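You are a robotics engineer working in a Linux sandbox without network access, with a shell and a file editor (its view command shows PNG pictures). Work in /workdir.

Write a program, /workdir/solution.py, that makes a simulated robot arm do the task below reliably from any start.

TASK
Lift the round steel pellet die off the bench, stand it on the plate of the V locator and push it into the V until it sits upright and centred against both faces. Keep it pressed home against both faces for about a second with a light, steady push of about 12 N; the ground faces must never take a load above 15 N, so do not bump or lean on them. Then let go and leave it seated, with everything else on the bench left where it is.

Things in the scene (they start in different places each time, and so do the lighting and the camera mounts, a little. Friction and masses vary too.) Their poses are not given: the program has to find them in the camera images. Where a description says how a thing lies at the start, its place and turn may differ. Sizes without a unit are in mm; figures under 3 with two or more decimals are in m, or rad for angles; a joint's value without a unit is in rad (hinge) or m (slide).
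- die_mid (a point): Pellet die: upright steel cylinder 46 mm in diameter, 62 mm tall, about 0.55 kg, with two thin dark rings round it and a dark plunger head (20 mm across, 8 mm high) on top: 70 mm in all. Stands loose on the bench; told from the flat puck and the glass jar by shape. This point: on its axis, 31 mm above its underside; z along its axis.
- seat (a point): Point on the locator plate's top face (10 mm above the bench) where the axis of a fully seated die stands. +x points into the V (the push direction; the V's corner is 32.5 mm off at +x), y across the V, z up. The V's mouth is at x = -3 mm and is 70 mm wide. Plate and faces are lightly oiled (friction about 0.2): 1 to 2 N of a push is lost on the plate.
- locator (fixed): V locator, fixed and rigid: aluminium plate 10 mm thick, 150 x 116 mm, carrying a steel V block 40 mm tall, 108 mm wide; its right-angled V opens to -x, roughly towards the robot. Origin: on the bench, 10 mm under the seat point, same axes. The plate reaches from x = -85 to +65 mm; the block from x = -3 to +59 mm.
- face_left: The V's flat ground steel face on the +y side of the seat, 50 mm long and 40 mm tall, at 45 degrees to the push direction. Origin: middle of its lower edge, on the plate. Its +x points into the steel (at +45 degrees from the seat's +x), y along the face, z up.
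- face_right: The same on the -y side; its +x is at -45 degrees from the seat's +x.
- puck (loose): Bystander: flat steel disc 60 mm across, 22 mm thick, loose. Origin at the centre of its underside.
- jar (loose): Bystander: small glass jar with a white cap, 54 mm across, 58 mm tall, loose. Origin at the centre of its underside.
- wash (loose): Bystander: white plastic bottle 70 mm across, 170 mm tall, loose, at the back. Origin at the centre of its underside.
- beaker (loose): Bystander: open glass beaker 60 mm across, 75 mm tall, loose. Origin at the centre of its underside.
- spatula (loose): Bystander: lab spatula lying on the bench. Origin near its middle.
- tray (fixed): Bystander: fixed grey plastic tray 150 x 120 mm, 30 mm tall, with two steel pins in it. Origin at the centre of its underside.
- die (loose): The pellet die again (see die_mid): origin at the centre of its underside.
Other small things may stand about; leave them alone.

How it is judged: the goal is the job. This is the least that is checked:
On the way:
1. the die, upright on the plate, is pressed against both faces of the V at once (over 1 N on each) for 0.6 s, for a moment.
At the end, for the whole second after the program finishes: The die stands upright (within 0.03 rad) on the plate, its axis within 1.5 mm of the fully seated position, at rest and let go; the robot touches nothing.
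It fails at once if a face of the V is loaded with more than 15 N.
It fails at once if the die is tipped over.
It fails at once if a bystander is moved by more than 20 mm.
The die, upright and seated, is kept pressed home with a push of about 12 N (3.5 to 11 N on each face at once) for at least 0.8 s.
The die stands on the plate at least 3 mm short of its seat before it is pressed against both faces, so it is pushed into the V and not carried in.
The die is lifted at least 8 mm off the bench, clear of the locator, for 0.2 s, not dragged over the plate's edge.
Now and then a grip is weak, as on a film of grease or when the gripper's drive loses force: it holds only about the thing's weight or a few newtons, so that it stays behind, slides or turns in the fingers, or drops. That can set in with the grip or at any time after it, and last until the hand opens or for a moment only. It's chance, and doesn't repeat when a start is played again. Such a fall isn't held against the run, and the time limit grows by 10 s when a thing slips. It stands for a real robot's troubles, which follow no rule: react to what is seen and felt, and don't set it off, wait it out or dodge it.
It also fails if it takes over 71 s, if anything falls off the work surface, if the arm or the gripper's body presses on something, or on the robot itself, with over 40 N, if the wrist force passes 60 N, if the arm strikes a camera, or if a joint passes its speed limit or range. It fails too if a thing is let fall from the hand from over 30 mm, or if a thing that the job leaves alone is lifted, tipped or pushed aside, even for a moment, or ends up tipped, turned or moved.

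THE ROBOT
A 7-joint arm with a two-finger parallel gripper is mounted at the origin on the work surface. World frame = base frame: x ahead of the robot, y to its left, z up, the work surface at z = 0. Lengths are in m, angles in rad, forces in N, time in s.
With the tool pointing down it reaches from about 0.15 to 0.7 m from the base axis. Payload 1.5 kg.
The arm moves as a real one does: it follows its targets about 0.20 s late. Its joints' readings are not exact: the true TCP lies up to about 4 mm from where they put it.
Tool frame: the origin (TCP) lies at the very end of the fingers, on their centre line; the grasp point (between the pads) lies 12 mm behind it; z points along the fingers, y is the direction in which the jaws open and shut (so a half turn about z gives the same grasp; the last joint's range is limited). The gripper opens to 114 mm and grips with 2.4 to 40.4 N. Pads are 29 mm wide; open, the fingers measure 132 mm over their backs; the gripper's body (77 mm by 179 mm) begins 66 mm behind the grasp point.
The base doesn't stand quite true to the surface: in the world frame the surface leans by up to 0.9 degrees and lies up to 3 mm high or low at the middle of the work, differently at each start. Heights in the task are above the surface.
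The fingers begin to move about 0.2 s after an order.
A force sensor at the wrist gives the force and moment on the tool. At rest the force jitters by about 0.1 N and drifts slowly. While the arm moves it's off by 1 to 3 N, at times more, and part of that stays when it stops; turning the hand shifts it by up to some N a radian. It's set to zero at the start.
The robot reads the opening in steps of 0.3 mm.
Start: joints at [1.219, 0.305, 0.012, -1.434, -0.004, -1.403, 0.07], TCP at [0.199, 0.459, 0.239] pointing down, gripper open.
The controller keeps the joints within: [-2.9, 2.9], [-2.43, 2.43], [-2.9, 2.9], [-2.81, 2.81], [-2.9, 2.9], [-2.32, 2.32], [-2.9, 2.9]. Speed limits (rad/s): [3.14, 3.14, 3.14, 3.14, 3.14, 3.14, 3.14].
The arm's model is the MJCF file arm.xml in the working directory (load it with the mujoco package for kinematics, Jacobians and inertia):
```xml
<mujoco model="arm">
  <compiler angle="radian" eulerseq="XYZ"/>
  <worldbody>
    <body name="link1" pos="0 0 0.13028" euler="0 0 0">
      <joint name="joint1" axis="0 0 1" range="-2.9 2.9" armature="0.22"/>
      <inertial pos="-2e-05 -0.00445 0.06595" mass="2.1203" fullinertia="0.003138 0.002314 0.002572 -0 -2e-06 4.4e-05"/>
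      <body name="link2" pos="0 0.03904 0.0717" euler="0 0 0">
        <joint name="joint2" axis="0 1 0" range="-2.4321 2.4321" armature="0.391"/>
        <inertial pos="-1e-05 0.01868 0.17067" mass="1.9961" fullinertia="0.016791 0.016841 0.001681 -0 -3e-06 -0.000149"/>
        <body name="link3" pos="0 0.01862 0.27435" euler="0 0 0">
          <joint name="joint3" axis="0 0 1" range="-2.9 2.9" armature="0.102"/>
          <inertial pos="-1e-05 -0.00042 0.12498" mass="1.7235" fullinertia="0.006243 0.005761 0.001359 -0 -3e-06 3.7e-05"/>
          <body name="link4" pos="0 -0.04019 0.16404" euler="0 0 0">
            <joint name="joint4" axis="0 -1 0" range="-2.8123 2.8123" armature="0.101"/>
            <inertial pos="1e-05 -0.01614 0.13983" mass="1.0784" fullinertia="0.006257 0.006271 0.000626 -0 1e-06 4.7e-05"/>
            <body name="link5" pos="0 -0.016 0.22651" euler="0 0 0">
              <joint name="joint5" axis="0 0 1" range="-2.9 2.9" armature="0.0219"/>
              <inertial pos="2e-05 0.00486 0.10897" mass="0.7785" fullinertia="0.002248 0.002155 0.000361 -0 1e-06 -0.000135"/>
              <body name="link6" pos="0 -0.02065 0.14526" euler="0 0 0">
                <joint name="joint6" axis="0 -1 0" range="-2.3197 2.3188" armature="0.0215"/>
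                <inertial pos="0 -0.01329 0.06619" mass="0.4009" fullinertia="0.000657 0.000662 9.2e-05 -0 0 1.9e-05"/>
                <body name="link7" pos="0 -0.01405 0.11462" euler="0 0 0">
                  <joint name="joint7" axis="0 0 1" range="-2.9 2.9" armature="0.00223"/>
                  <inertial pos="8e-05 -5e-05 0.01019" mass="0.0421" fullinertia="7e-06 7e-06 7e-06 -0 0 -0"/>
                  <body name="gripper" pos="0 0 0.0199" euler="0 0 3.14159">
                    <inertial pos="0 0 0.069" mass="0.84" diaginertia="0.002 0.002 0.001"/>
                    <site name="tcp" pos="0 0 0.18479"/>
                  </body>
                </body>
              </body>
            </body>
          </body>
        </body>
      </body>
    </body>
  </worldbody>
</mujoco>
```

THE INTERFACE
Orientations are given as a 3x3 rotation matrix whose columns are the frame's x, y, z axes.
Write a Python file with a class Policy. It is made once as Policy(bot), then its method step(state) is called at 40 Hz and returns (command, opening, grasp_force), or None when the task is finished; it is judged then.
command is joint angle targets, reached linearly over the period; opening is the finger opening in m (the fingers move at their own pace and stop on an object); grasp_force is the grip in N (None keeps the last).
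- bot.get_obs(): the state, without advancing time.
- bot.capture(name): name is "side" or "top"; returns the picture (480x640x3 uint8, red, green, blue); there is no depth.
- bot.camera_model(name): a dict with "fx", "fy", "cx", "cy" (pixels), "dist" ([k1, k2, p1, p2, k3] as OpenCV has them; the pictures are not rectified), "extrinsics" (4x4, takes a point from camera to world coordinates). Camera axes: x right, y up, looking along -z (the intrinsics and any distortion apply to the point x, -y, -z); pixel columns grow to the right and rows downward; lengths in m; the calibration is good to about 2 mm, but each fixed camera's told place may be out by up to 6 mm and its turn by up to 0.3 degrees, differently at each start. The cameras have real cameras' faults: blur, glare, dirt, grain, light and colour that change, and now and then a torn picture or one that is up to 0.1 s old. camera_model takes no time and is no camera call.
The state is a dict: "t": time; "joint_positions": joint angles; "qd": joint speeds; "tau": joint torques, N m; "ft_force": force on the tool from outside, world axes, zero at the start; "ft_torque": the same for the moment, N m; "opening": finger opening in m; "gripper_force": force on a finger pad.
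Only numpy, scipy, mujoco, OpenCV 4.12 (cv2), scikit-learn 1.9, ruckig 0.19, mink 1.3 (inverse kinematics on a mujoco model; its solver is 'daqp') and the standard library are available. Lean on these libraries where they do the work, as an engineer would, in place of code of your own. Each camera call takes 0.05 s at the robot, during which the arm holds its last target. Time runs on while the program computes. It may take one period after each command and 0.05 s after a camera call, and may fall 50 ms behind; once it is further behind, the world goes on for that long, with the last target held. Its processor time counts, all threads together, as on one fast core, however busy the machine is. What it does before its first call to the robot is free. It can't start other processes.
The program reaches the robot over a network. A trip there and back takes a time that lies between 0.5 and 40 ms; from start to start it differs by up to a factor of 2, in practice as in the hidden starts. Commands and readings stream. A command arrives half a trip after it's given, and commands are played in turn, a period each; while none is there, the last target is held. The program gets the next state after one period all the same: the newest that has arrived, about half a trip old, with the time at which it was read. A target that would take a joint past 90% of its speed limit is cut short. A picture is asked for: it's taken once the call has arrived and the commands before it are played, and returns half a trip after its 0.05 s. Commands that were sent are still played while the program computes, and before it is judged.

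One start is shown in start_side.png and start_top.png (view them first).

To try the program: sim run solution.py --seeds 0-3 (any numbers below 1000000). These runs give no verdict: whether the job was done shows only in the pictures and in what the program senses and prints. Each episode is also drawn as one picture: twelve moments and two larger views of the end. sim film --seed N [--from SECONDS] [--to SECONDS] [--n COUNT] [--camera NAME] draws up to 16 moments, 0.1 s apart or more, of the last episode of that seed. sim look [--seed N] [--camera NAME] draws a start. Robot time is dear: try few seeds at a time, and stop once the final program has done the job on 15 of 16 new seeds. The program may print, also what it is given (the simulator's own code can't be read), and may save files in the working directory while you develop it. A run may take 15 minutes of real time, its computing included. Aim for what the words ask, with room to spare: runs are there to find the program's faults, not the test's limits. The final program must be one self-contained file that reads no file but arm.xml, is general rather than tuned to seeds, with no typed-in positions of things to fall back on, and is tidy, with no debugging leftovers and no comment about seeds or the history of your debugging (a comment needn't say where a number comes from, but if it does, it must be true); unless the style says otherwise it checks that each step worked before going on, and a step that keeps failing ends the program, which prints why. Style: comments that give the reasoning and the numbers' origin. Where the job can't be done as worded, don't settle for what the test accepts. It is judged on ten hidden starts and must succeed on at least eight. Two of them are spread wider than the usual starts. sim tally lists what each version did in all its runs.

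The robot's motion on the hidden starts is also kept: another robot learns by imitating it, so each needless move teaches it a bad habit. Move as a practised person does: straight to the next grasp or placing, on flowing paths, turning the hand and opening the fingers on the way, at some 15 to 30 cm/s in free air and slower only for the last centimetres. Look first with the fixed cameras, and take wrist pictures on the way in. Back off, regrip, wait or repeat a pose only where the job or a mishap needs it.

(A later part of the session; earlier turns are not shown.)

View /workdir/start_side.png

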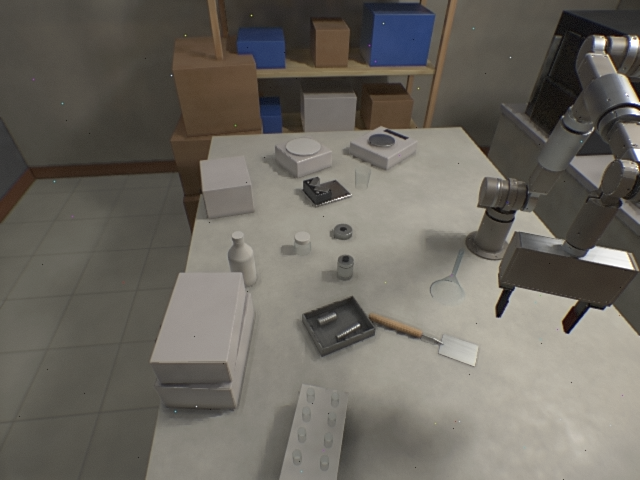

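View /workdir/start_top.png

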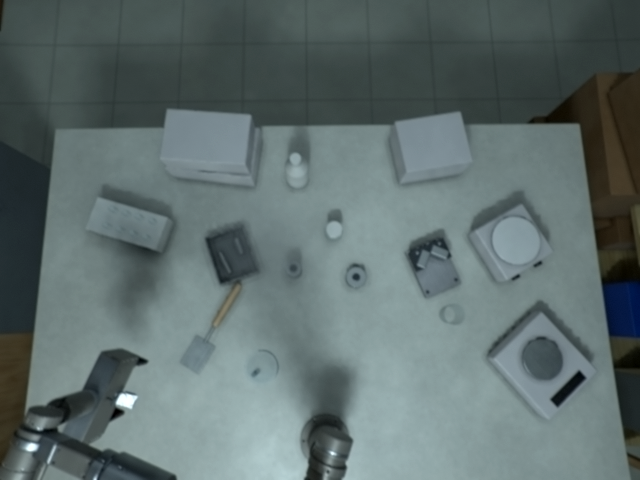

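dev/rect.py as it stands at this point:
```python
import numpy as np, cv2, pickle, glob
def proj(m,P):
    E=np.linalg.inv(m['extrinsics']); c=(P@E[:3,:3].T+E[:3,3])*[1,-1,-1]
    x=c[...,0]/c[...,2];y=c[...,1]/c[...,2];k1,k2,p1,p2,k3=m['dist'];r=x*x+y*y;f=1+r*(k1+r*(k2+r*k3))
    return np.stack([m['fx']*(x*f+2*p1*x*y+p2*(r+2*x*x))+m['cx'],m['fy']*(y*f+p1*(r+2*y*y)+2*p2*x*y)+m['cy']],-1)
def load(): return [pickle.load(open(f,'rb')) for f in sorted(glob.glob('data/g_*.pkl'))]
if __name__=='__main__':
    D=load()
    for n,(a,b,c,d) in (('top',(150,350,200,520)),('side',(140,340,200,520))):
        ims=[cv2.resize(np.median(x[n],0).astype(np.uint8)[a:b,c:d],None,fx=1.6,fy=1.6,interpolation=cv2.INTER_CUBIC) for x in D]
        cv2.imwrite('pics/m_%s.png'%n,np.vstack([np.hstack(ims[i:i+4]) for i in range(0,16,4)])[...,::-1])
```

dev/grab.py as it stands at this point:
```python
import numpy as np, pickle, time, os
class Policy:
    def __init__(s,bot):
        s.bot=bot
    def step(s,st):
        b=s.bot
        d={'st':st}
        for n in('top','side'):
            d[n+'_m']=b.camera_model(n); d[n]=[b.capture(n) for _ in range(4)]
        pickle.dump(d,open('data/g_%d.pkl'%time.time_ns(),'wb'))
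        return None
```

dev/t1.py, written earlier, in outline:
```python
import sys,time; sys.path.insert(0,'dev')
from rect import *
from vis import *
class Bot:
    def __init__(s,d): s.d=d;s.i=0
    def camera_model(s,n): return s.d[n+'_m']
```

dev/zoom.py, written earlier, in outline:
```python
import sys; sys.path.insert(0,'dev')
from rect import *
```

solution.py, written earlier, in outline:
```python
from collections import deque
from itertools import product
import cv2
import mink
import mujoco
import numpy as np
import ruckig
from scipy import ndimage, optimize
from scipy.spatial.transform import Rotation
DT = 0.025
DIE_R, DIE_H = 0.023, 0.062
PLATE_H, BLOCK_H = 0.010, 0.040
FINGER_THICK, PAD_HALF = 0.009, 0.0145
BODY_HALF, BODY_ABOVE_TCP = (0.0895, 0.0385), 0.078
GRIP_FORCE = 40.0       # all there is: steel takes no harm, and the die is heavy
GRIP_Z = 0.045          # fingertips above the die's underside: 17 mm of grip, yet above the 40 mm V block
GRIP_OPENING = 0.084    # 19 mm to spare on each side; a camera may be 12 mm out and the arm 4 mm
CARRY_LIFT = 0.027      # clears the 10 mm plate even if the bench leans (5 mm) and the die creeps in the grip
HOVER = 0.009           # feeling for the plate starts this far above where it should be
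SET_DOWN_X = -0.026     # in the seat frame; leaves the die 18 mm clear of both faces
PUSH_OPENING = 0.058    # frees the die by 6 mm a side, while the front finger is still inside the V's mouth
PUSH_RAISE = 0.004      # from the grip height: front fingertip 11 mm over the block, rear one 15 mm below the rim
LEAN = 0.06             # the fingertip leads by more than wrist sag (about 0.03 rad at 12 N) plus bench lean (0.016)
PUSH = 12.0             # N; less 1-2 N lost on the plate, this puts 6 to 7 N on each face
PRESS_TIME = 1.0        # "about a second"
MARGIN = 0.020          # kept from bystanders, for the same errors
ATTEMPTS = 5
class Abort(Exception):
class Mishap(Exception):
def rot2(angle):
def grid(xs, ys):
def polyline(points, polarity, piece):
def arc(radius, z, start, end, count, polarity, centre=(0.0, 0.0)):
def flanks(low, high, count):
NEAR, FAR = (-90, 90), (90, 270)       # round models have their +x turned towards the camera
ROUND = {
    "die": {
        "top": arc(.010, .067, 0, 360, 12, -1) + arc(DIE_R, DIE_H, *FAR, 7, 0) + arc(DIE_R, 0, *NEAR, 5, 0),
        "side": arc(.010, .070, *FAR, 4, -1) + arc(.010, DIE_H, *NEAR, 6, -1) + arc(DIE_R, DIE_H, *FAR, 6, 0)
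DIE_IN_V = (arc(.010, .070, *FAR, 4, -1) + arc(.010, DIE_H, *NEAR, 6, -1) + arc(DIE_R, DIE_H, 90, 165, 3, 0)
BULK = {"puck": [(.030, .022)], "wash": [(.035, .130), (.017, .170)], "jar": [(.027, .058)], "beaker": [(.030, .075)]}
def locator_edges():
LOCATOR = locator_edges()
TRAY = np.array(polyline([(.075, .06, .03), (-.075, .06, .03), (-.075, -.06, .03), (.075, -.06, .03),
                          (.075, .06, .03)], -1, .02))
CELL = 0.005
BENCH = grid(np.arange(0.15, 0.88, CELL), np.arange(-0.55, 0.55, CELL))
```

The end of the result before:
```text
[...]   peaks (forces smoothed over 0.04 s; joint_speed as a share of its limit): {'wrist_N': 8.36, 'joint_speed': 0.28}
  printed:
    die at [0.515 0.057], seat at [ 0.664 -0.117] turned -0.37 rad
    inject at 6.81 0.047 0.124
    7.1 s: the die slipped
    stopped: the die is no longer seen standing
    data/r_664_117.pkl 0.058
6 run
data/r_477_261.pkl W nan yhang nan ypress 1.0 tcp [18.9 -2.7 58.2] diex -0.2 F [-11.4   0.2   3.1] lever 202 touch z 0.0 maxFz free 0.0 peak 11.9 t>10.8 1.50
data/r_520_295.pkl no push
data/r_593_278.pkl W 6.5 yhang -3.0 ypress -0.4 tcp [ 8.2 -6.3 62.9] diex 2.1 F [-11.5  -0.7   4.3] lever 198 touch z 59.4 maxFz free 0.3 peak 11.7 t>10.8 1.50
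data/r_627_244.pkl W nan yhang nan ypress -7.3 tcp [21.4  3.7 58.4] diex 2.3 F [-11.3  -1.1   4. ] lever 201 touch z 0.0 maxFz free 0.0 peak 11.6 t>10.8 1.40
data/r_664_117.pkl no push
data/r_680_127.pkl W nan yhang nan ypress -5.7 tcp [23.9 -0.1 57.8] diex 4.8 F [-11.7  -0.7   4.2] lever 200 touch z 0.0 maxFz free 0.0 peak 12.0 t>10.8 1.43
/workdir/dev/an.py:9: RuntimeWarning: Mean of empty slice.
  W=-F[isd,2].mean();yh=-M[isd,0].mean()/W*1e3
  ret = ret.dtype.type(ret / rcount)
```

```bash
cd /workdir; sim film --seed 14 --from 7.8 --to 9.3 --n 12 --camera side; sim film --seed 15 --from 6.7 --to 8.2 --n 12 --camera side; python3 - <<'E'
import sys; sys.path.insert(0,'dev')
from rect import *
T=[]
for f in('data/r_520_295.pkl','data/r_664_117.pkl'):
    log,caps,seat,yaw,m,_=pickle.load(open(f,'rb'));r=[]
    for n,im in caps[6::3]:
        u,v=proj(m[n],np.r_[seat,.03]).astype(int);r.append(cv2.resize(im[v-60:v+60,u-60:u+60],None,fx=4,fy=4,interpolation=2))
    T.append(np.hstack(r))
cv2.imwrite('pics/a.png',np.vstack(T)[...,::-1])
E
```

View /workdir/pics/a.png

```text
picture: /workdir/pics/part_0_14.png
picture: /workdir/pics/part_1_15.png
```

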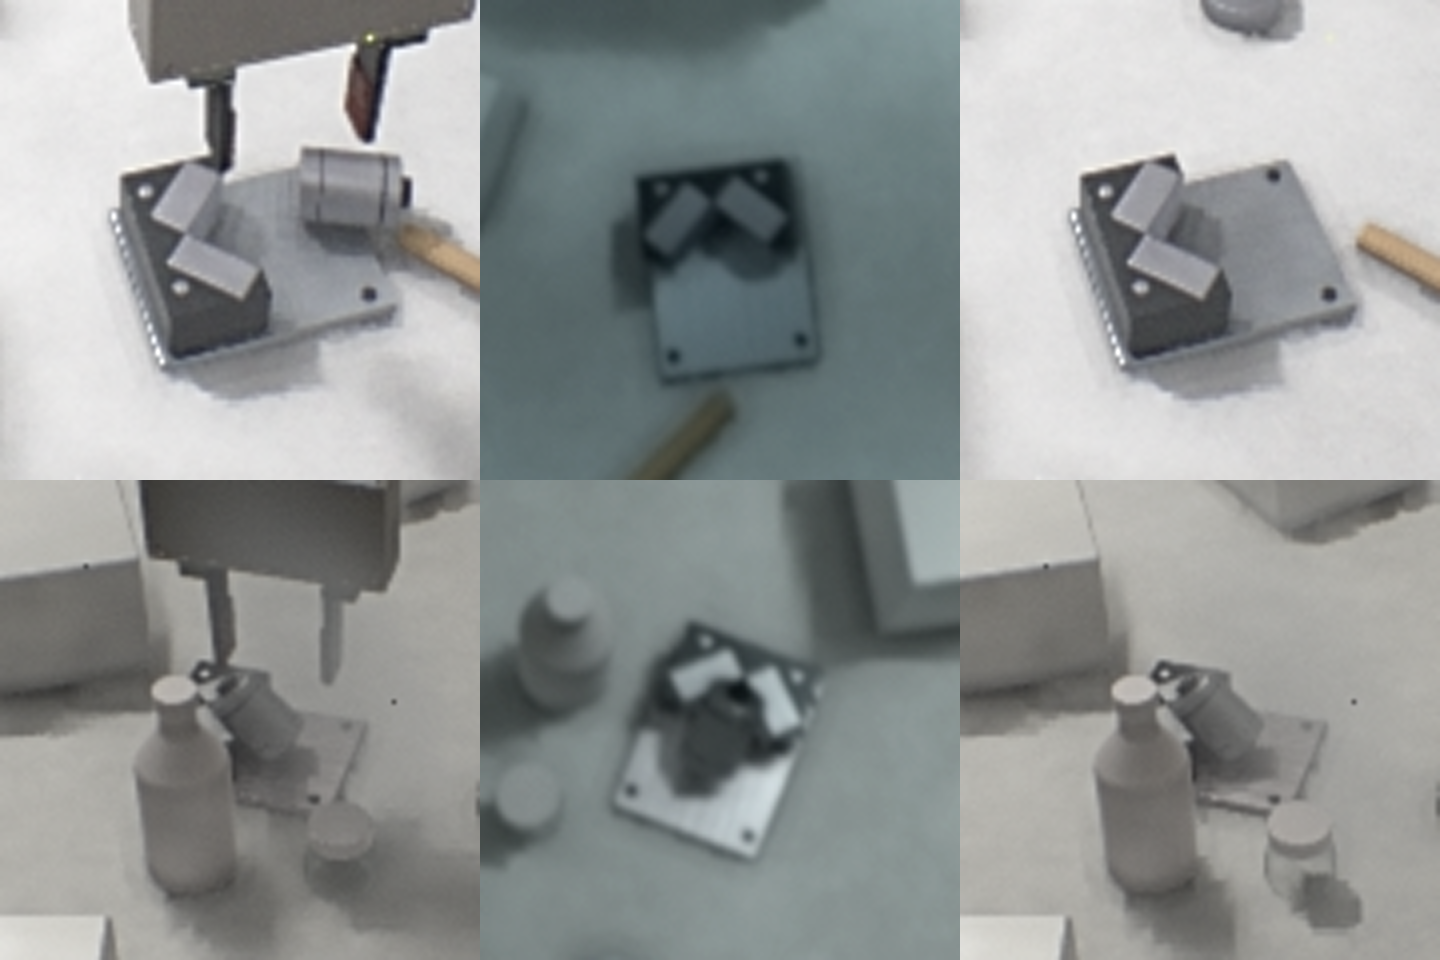

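```bash
cd /workdir; mv data/r_* data/old; sim run dev/grab.py --seeds 100-123 | grep -c ran; cat > dev/t4.py <<'E'
import sys,time; sys.path.insert(0,'dev');sys.path.insert(0,'.')
from rect import *
from t1 import Bot
import solution as S
fr=S.find_round;out=[]
def spy(views,name,free,*a,**k):
    r=fr(views,name,free,*a,**k);r2=fr(views,name,free&(np.linalg.norm(S.BENCH-r[0],axis=2)>.04),*a,**k);out.append('%s %.2f/%.2f'%(name,r[1],r2[1]));return r
S.find_round=spy
tiles=[]
for i,d in enumerate(load()):
    out.clear()
    try: sc=S.Scene(Bot(d))
    except S.Abort as e: print(i,e,out);continue
    print(i,' '.join(out),'unsure',sc.unsure_height,'%.2f'%sc.yaw,(sc.side_shift*1e3).round(),sc.seat_from_side is None or ((sc.seat_from_side-sc.seat)*1e3).round())
    im=cv2.resize(cv2.normalize(d['top'][0],None,0,300,32),None,fx=1.2,fy=1.2)
    for o in [*sc.obstacles,np.r_[sc.die,.023,.062]]: cv2.circle(im,tuple((proj(d['top_m'],o[[0,1,3]])*1.2).astype(int)),int(o[2]*430)+1,(255,0,0) if o[3]==.062 else (0,0,255) if o[3]==.058 else (255,255,0))
    cv2.putText(im,str(i),(215,190),0,.7,(255,0,0));tiles.append(im[165:430,210:620])
tiles=tiles[16:];tiles+=[0*tiles[0]]*(-len(tiles)%5)
cv2.imwrite('pics/a.png',np.vstack([np.hstack(tiles[i:i+5]) for i in range(0,len(tiles),5)])[...,::-1])
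E
OMP_NUM_THREADS=1 python3 dev/t4.py
```

View /workdir/pics/a.png

```text
24
0 die 0.89/0.55 puck 0.88/0.59 wash 0.65/0.54 jar 0.82/0.55 beaker 0.70/0.63 unsure 0.0 -0.31 [0. 4.] [-0.  3.]
1 die 0.92/0.57 puck 0.87/0.47 wash 0.73/0.52 jar 0.66/0.49 beaker 0.75/0.54 unsure 0.0 -0.32 [3. 8.] [ 3. 10.]
2 die 0.75/0.58 puck 0.75/0.52 wash 0.68/0.48 jar 0.83/0.51 beaker 0.66/0.59 unsure 0.0 -0.38 [-3.  3.] [-2.  7.]
3 die 0.85/0.63 puck 0.86/0.50 wash 0.63/0.50 jar 0.63/0.56 beaker 0.76/0.60 unsure 0.0 0.17 [ 2. -6.] [ 3. -4.]
4 die 0.86/0.53 puck 0.84/0.56 wash 0.66/0.58 jar 0.71/0.46 beaker 0.74/0.62 unsure 0.0 -0.22 [3. 2.] [ 2. -0.]
5 die 0.81/0.50 puck 0.82/0.47 wash 0.68/0.54 jar 0.60/0.49 beaker 0.74/0.59 unsure 0.0 -0.09 [0. 3.] [0. 4.]
6 die 0.86/0.54 puck 0.84/0.58 wash 0.71/0.53 jar 0.65/0.51 beaker 0.81/0.59 unsure 0.0 -0.34 [3. 4.] [3. 3.]
7 die 0.87/0.56 puck 0.86/0.59 wash 0.63/0.47 jar 0.74/0.50 beaker 0.73/0.54 unsure 0.0 0.11 [2. 4.] [3. 8.]
8 die 0.75/0.55 puck 0.69/0.63 wash 0.60/0.52 jar 0.67/0.55 beaker 0.78/0.63 unsure 0.0 0.24 [-2. -3.] [-1. -3.]
9 die 0.77/0.60 puck 0.76/0.48 wash 0.61/0.49 jar 0.73/0.58 beaker 0.72/0.69 unsure 0.0 0.22 [-0.  9.] [-1.  7.]
10 die 0.82/0.55 puck 0.85/0.53 wash 0.72/0.56 jar 0.75/0.52 beaker 0.65/0.55 unsure 0.0 -0.28 [0. 5.] [ 1. 10.]
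11 die 0.81/0.47 puck 0.79/0.49 wash 0.68/0.52 jar 0.66/0.51 beaker 0.77/0.65 unsure 0.0 0.28 [6. 1.] [7. 1.]
12 die 0.76/0.54 puck 0.76/0.59 wash 0.76/0.53 jar 0.80/0.55 beaker 0.80/0.59 unsure 0.0 -0.26 [ 2. -3.] [ 1. -1.]
13 die 0.86/0.61 puck 0.85/0.55 wash 0.63/0.54 jar 0.71/0.53 beaker 0.70/0.56 unsure 0.0 0.04 [-3. -2.] [-3. -4.]
14 die 0.80/0.61 puck 0.82/0.58 wash 0.72/0.52 jar 0.55/0.49 beaker 0.79/0.57 unsure 0.058 0.15 [ 5. -5.] [ 4. -3.]
15 die 0.74/0.53 puck 0.79/0.57 wash 0.71/0.50 jar 0.54/0.50 beaker 0.82/0.55 unsure 0.058 -0.37 [-0.  4.] [-2.  6.]
16 die 0.83/0.53 puck 0.85/0.52 wash 0.67/0.56 jar 0.67/0.51 beaker 0.65/0.61 unsure 0.0 -0.36 [3. 7.] [ 3. 11.]
17 die 0.84/0.55 puck 0.78/0.47 wash 0.72/0.53 jar 0.71/0.51 beaker 0.81/0.57 unsure 0.0 -0.39 [ 1. -4.] [ 1. -0.]
18 die 0.75/0.58 puck 0.75/0.53 wash 0.76/0.48 jar 0.62/0.57 beaker 0.76/0.56 unsure 0.0 -0.17 [-1. -7.] [-1. -6.]
19 die 0.83/0.61 puck 0.83/0.59 wash 0.68/0.50 jar 0.63/0.50 beaker 0.70/0.59 unsure 0.0 0.29 [-2. -3.] [-1. -2.]
20 die 0.76/0.63 puck 0.74/0.59 wash 0.64/0.50 jar 0.62/0.52 beaker 0.72/0.55 unsure 0.0 0.08 [ 0. -4.] [ 0. -3.]
21 die 0.88/0.49 puck 0.83/0.61 wash 0.70/0.51 jar 0.83/0.49 beaker 0.70/0.54 unsure 0.0 -0.03 [3. 3.] [2. 2.]
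22 die 0.82/0.62 puck 0.81/0.55 wash 0.56/0.51 jar 0.48/0.48 beaker 0.76/0.61 unsure 0.058 0.01 [-5. -9.] [ -5. -10.]
23 die 0.79/0.48 puck 0.80/0.47 wash 0.70/0.52 jar 0.66/0.55 beaker 0.78/0.57 unsure 0.0 0.19 [1. 8.] [1. 8.]
24 die 0.83/0.55 puck 0.79/0.54 wash 0.66/0.55 jar 0.65/0.51 beaker 0.78/0.66 unsure 0.0 0.35 [3. 6.] [2. 3.]
25 die 0.81/0.60 puck 0.75/0.53 wash 0.64/0.56 jar 0.68/0.53 beaker 0.82/0.56 unsure 0.0 -0.14 [ 0. 12.] [ 1. 13.]
26 die 0.76/0.70 puck 0.83/0.57 wash 0.77/0.55 jar 0.73/0.50 beaker 0.81/0.54 unsure 0.0 -0.00 [  8. -13.] [  9. -12.]
27 die 0.80/0.50 puck 0.72/0.59 wash 0.60/0.50 jar 0.70/0.54 beaker 0.78/0.59 unsure 0.0 0.13 [4. 3.] [4. 3.]
28 die 0.76/0.62 puck 0.84/0.58 wash 0.63/0.51 jar 0.82/0.49 beaker 0.66/0.61 unsure 0.0 -0.38 [-0. -8.] [ -2. -10.]
29 die 0.82/0.61 puck 0.76/0.50 wash 0.72/0.53 jar 0.74/0.51 beaker 0.67/0.57 unsure 0.0 0.16 [3. 7.] [2. 4.]
30 die 0.84/0.57 puck 0.85/0.54 wash 0.69/0.50 jar 0.77/0.54 beaker 0.73/0.57 unsure 0.0 -0.24 [-1. -6.] [ 0. -2.]
31 die 0.84/0.55 puck 0.77/0.51 wash 0.60/0.56 jar 0.62/0.51 beaker 0.77/0.65 unsure 0.0 0.24 [ 4. -2.] [ 2. -1.]
32 die 0.84/0.53 puck 0.80/0.54 wash 0.67/0.52 jar 0.82/0.53 beaker 0.74/0.59 unsure 0.0 -0.19 [ 2. -4.] [ 3. -4.]
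33 die 0.83/0.50 puck 0.76/0.53 wash 0.77/0.53 jar 0.68/0.54 beaker 0.82/0.58 unsure 0.0 -0.12 [ 3. -1.] [2. 4.]
34 die 0.84/0.50 puck 0.82/0.54 wash 0.58/0.53 jar 0.71/0.51 beaker 0.76/0.55 unsure 0.0 -0.23 [ 2. -1.] [ 3. -3.]
35 die 0.73/0.48 puck 0.70/0.50 wash 0.71/0.50 jar 0.62/0.52 beaker 0.83/0.57 unsure 0.0 -0.28 [2. 8.] [ 0. 10.]
36 die 0.89/0.53 puck 0.69/0.58 wash 0.70/0.50 jar 0.56/0.50 beaker 0.82/0.59 unsure 0.058 0.14 [2. 9.] [2. 8.]
37 die 0.79/0.54 puck 0.82/0.44 wash 0.64/0.52 jar 0.65/0.52 beaker 0.76/0.64 unsure 0.0 0.07 [ 7. 10.] [ 8. 12.]
38 die 0.78/0.64 puck 0.87/0.66 wash 0.69/0.49 jar 0.84/0.50 beaker 0.74/0.57 unsure 0.0 -0.22 [ 5. -4.] [  3. -10.]
39 die 0.85/0.56 puck 0.79/0.57 wash 0.66/0.55 jar 0.80/0.61 beaker 0.71/0.58 unsure 0.0 -0.37 [-1. -8.] [-3. -5.]
```

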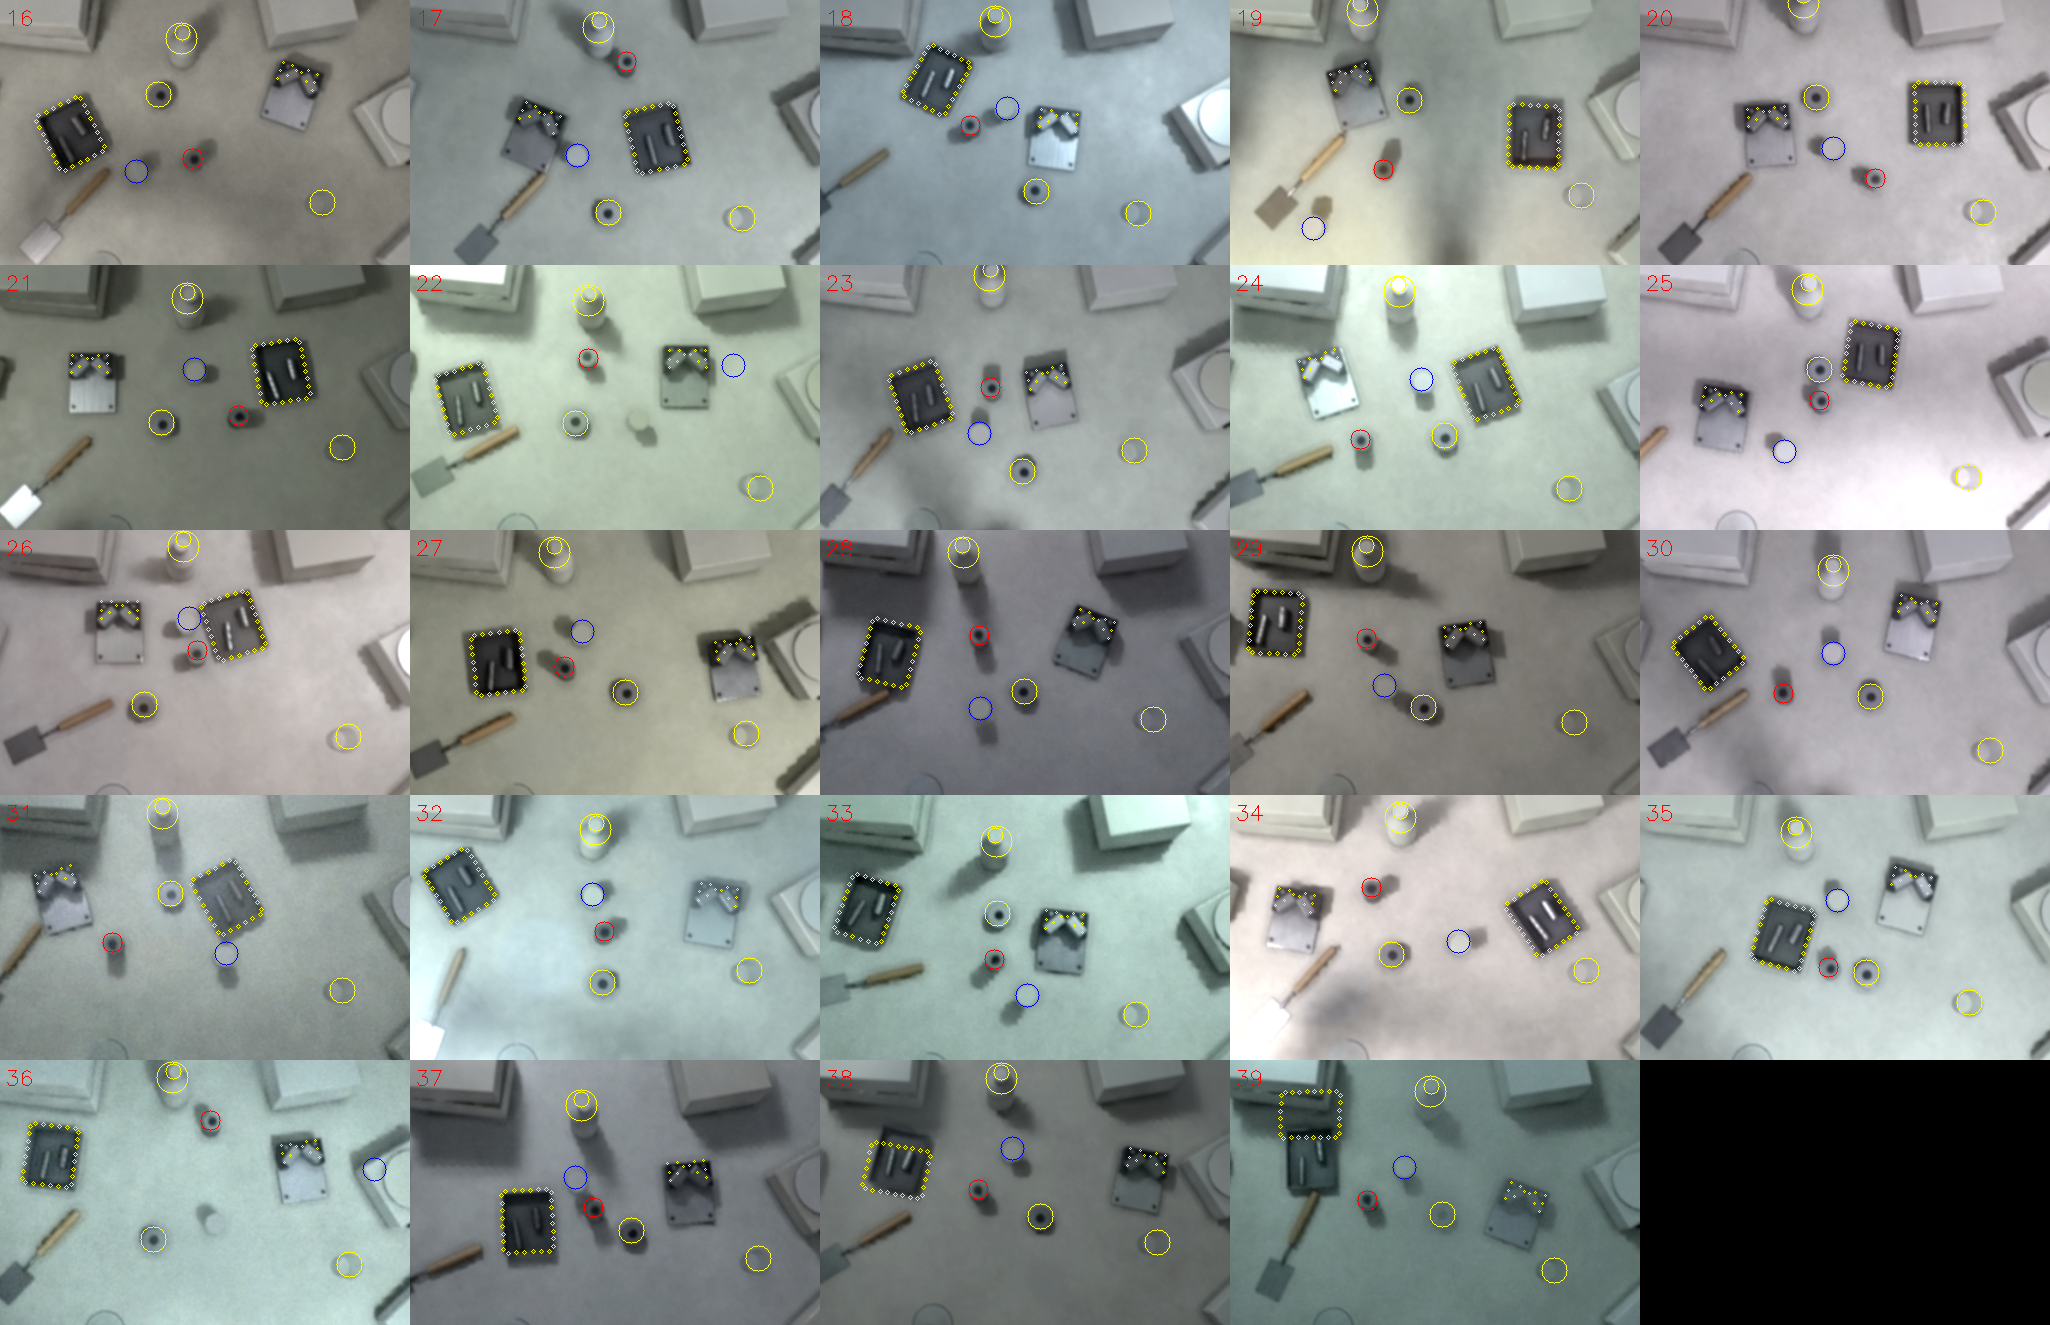

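```bash
cd /workdir; cat > dev/t5.py <<'E'
import sys,time; sys.path.insert(0,'dev');sys.path.insert(0,'.')
from rect import *
from t1 import Bot
import solution as S
from solution import arc,flanks,NEAR,FAR,BENCH
from scipy import ndimage
from zoom import back
fr=S.find_round;C=[]
def spy(views,name,free,*a,**k):
    r=fr(views,name,free,*a,**k)
    if name=='die':
        r2=fr(views,name,free&(np.linalg.norm(BENCH-r[0],axis=2)>.04));cur['die2']=r2;cur['die']=r
    if name=='puck':cur['puck']=r
    if name=='jar': cur.update(views=views,free=free.copy(),jar=r[0])
    return r
S.find_round=spy
for i,d in enumerate(load()):
    cur={};sc=S.Scene(Bot(d));cur['shift']=sc.side_shift/[.5,.75]
    if i==22: cur['jar']=back(d['top_m'],((638-410+210)/1.2,(421-265+165)/1.2),.058)[:2]
    if i==36: cur['jar']=back(d['top_m'],((212+210)/1.2,(1224-1060+165)/1.2),.058)[:2]
    if cur['die2'][1]>.6: print(i,'die2',cur['die2'][0].round(3),round(cur['die2'][1],2),'puck',cur['puck'][0].round(3),'die',cur['die'][0].round(3))
    C.append(cur)
pickle.dump(C,open('data/jar.pkl','wb'))
E
OMP_NUM_THREADS=1 python3 dev/t5.py
cat > dev/t6.py <<'E'
import sys,time; sys.path.insert(0,'dev');sys.path.insert(0,'.')
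from rect import *
import solution as S
from solution import arc,flanks,NEAR,FAR,BENCH
from scipy import ndimage
import itertools
C=pickle.load(open('data/jar.pkl','rb'))
parts={'t+':(0,arc(.024,.058,0,360,20,1)),'t0':(0,arc(.024,.058,0,360,20,0)),'tin':(0,arc(.014,.058,0,360,8,0)+arc(.006,.058,0,360,4,0)),'tbase':(0,arc(.027,0,*NEAR,8,0)),
'sfar':(1,arc(.024,.058,*FAR,8,0)),'scap+':(1,arc(.024,.046,*NEAR,8,1)),'scap0':(1,arc(.024,.046,*NEAR,8,0)),'snear':(1,arc(.024,.058,*NEAR,8,1)),'sfl':(1,flanks((.027,0),(.027,.04),4)),'scfl':(1,flanks((.024,.046),(.024,.058),2)),'sbase':(1,arc(.027,0,*NEAR,8,0)),'sin':(1,arc(.008,.058,0,360,8,0))}
out=[]
for c in C:
    M={}
    for k,(vi,E) in parts.items():
        v=c['views'][vi];m=np.zeros(c['free'].shape,np.float32);P=v.facing(BENCH[c['free']]+vi*c['shift'])
        if k.endswith('in'):
            E=np.array(E);mag=np.linalg.norm(v.faint,axis=2);pts=(E[:,:3]+E[:,3:6])/2;X=np.concatenate([P[:,None,:3]+pts,np.ones((len(P),len(pts),1))],2)@v.matrix.T
            m[c['free']]=ndimage.map_coordinates(mag,[X[...,1]/X[...,2],X[...,0]/X[...,2]],order=1).mean(1)
        else: m[c['free']]=v.score(E,P,v.faint)
        M[k]=m
    out.append((M,c['free'],np.linalg.norm(BENCH-c['jar'],axis=2)))
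def ev(w,win=(3,3)):
    r=[]
    for M,free,d in out:
        T=sum(M[k]*x for k,x in w.items() if k[0]=='t');Sd=sum(M[k]*x for k,x in w.items() if k[0]=='s')
        B=np.where(free,T+ndimage.maximum_filter(np.where(free,Sd,-9),win),-9)/sum(x for x in w.values() if x>0);r.append((B[d<.016].max(),B[d>.035].max()))
    r=np.array(r);print(w,win,'true min',np.sort(r[:,0])[:3].round(2),'false max',np.sort(r[:,1])[-3:].round(2),'margins',np.sort(r[:,0]-r[:,1])[:5].round(2))
side={'sfar':.27,'scap+':.27,'snear':.2,'sfl':.13,'sbase':.13}
ev({'t+':1,**side},(9,11));ev({'t+':1,**side});ev({'t0':1,**side})
for a in(.3,.6,1):
    ev({'t0':1,'tin':-a,**side});ev({'t0':1,'tin':-a,**side,'sin':-a/2})
s2={'sfar':.2,'scap0':.15,'snear':.15,'sfl':.2,'sbase':.2,'scfl':.1}
for a in(.3,.6):
    ev({'t0':1,'tin':-a,**s2,'sin':-a});ev({'t0':.7,'t+':.3,'tin':-a,**s2,'sin':-a})
E
OMP_NUM_THREADS=1 python3 dev/t6.py
```

```text
3 die2 [ 0.472 -0.052] 0.63 puck [ 0.468 -0.067] die [0.516 0.096]
13 die2 [ 0.47  -0.068] 0.61 puck [ 0.468 -0.077] die [0.625 0.087]
14 die2 [0.449 0.084] 0.61 puck [0.445 0.075] die [ 0.642 -0.044]
19 die2 [0.587 0.011] 0.61 puck [0.588 0.003] die [0.417 0.064]
20 die2 [ 0.491 -0.   ] 0.63 puck [0.608 0.   ] die [ 0.409 -0.136]
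22 die2 [0.474 0.06 ] 0.62 puck [0.473 0.055] die [0.622 0.026]
25 die2 [0.409 0.093] 0.6 puck [ 0.59 -0.02] die [ 0.507 -0.019]
26 die2 [0.425 0.11 ] 0.7 puck [0.425 0.103] die [ 0.548 -0.024]
28 die2 [ 0.451 -0.043] 0.62 puck [ 0.448 -0.057] die [0.577 0.053]
29 die2 [0.416 0.007] 0.61 puck [ 0.405 -0.034] die [0.561 0.101]
38 die2 [ 0.452 -0.079] 0.64 puck [ 0.448 -0.092] die [0.513 0.058]
{'t+': 1, 'sfar': 0.27, 'scap+': 0.27, 'snear': 0.2, 'sfl': 0.13, 'sbase': 0.13} (9, 11) true min [0.26 0.32 0.5 ] false max [0.56 0.57 0.58] margins [-0.19 -0.18  0.    0.03  0.05]
{'t+': 1, 'sfar': 0.27, 'scap+': 0.27, 'snear': 0.2, 'sfl': 0.13, 'sbase': 0.13} (3, 3) true min [0.25 0.26 0.48] false max [0.54 0.56 0.57] margins [-0.2  -0.17 -0.04  0.    0.01]
{'t0': 1, 'sfar': 0.27, 'scap+': 0.27, 'snear': 0.2, 'sfl': 0.13, 'sbase': 0.13} (3, 3) true min [0.5  0.52 0.54] false max [0.64 0.66 0.71] margins [-0.09 -0.08 -0.07 -0.06 -0.05]
{'t0': 1, 'tin': -0.3, 'sfar': 0.27, 'scap+': 0.27, 'snear': 0.2, 'sfl': 0.13, 'sbase': 0.13} (3, 3) true min [0.41 0.43 0.44] false max [0.5  0.53 0.57] margins [-0.04 -0.04 -0.04 -0.02 -0.02]
{'t0': 1, 'tin': -0.3, 'sfar': 0.27, 'scap+': 0.27, 'snear': 0.2, 'sfl': 0.13, 'sbase': 0.13, 'sin': -0.15} (3, 3) true min [0.36 0.38 0.4 ] false max [0.47 0.47 0.51] margins [-0.06 -0.03 -0.03 -0.02 -0.01]
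{'t0': 1, 'tin': -0.6, 'sfar': 0.27, 'scap+': 0.27, 'snear': 0.2, 'sfl': 0.13, 'sbase': 0.13} (3, 3) true min [0.33 0.33 0.35] false max [0.43 0.44 0.44] margins [-0.06 -0.05 -0.02 -0.01  0.01]
{'t0': 1, 'tin': -0.6, 'sfar': 0.27, 'scap+': 0.27, 'snear': 0.2, 'sfl': 0.13, 'sbase': 0.13, 'sin': -0.3} (3, 3) true min [0.22 0.24 0.24] false max [0.32 0.34 0.35] margins [-0.04 -0.03  0.02  0.02  0.02]
{'t0': 1, 'tin': -1, 'sfar': 0.27, 'scap+': 0.27, 'snear': 0.2, 'sfl': 0.13, 'sbase': 0.13} (3, 3) true min [0.18 0.21 0.22] false max [0.36 0.36 0.36] margins [-0.1  -0.07 -0.03 -0.03 -0.02]
{'t0': 1, 'tin': -1, 'sfar': 0.27, 'scap+': 0.27, 'snear': 0.2, 'sfl': 0.13, 'sbase': 0.13, 'sin': -0.5} (3, 3) true min [0.03 0.03 0.05] false max [0.21 0.23 0.24] margins [-0.07 -0.03 -0.02 -0.02  0.01]
{'t0': 1, 'tin': -0.3, 'sfar': 0.2, 'scap0': 0.15, 'snear': 0.15, 'sfl': 0.2, 'sbase': 0.2, 'scfl': 0.1, 'sin': -0.3} (3, 3) true min [0.41 0.44 0.45] false max [0.44 0.45 0.46] margins [0.02 0.03 0.05 0.05 0.06]
{'t0': 0.7, 't+': 0.3, 'tin': -0.3, 'sfar': 0.2, 'scap0': 0.15, 'snear': 0.15, 'sfl': 0.2, 'sbase': 0.2, 'scfl': 0.1, 'sin': -0.3} (3, 3) true min [0.38 0.39 0.41] false max [0.36 0.36 0.37] margins [0.09 0.09 0.12 0.12 0.14]
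{'t0': 1, 'tin': -0.6, 'sfar': 0.2, 'scap0': 0.15, 'snear': 0.15, 'sfl': 0.2, 'sbase': 0.2, 'scfl': 0.1, 'sin': -0.6} (3, 3) true min [0.19 0.26 0.28] false max [0.26 0.26 0.27] margins [0.04 0.06 0.07 0.08 0.09]
{'t0': 0.7, 't+': 0.3, 'tin': -0.6, 'sfar': 0.2, 'scap0': 0.15, 'snear': 0.15, 'sfl': 0.2, 'sbase': 0.2, 'scfl': 0.1, 'sin': -0.6} (3, 3) true min [0.19 0.23 0.23] false max [0.2  0.26 0.26] margins [0.04 0.07 0.1  0.11 0.13]
```

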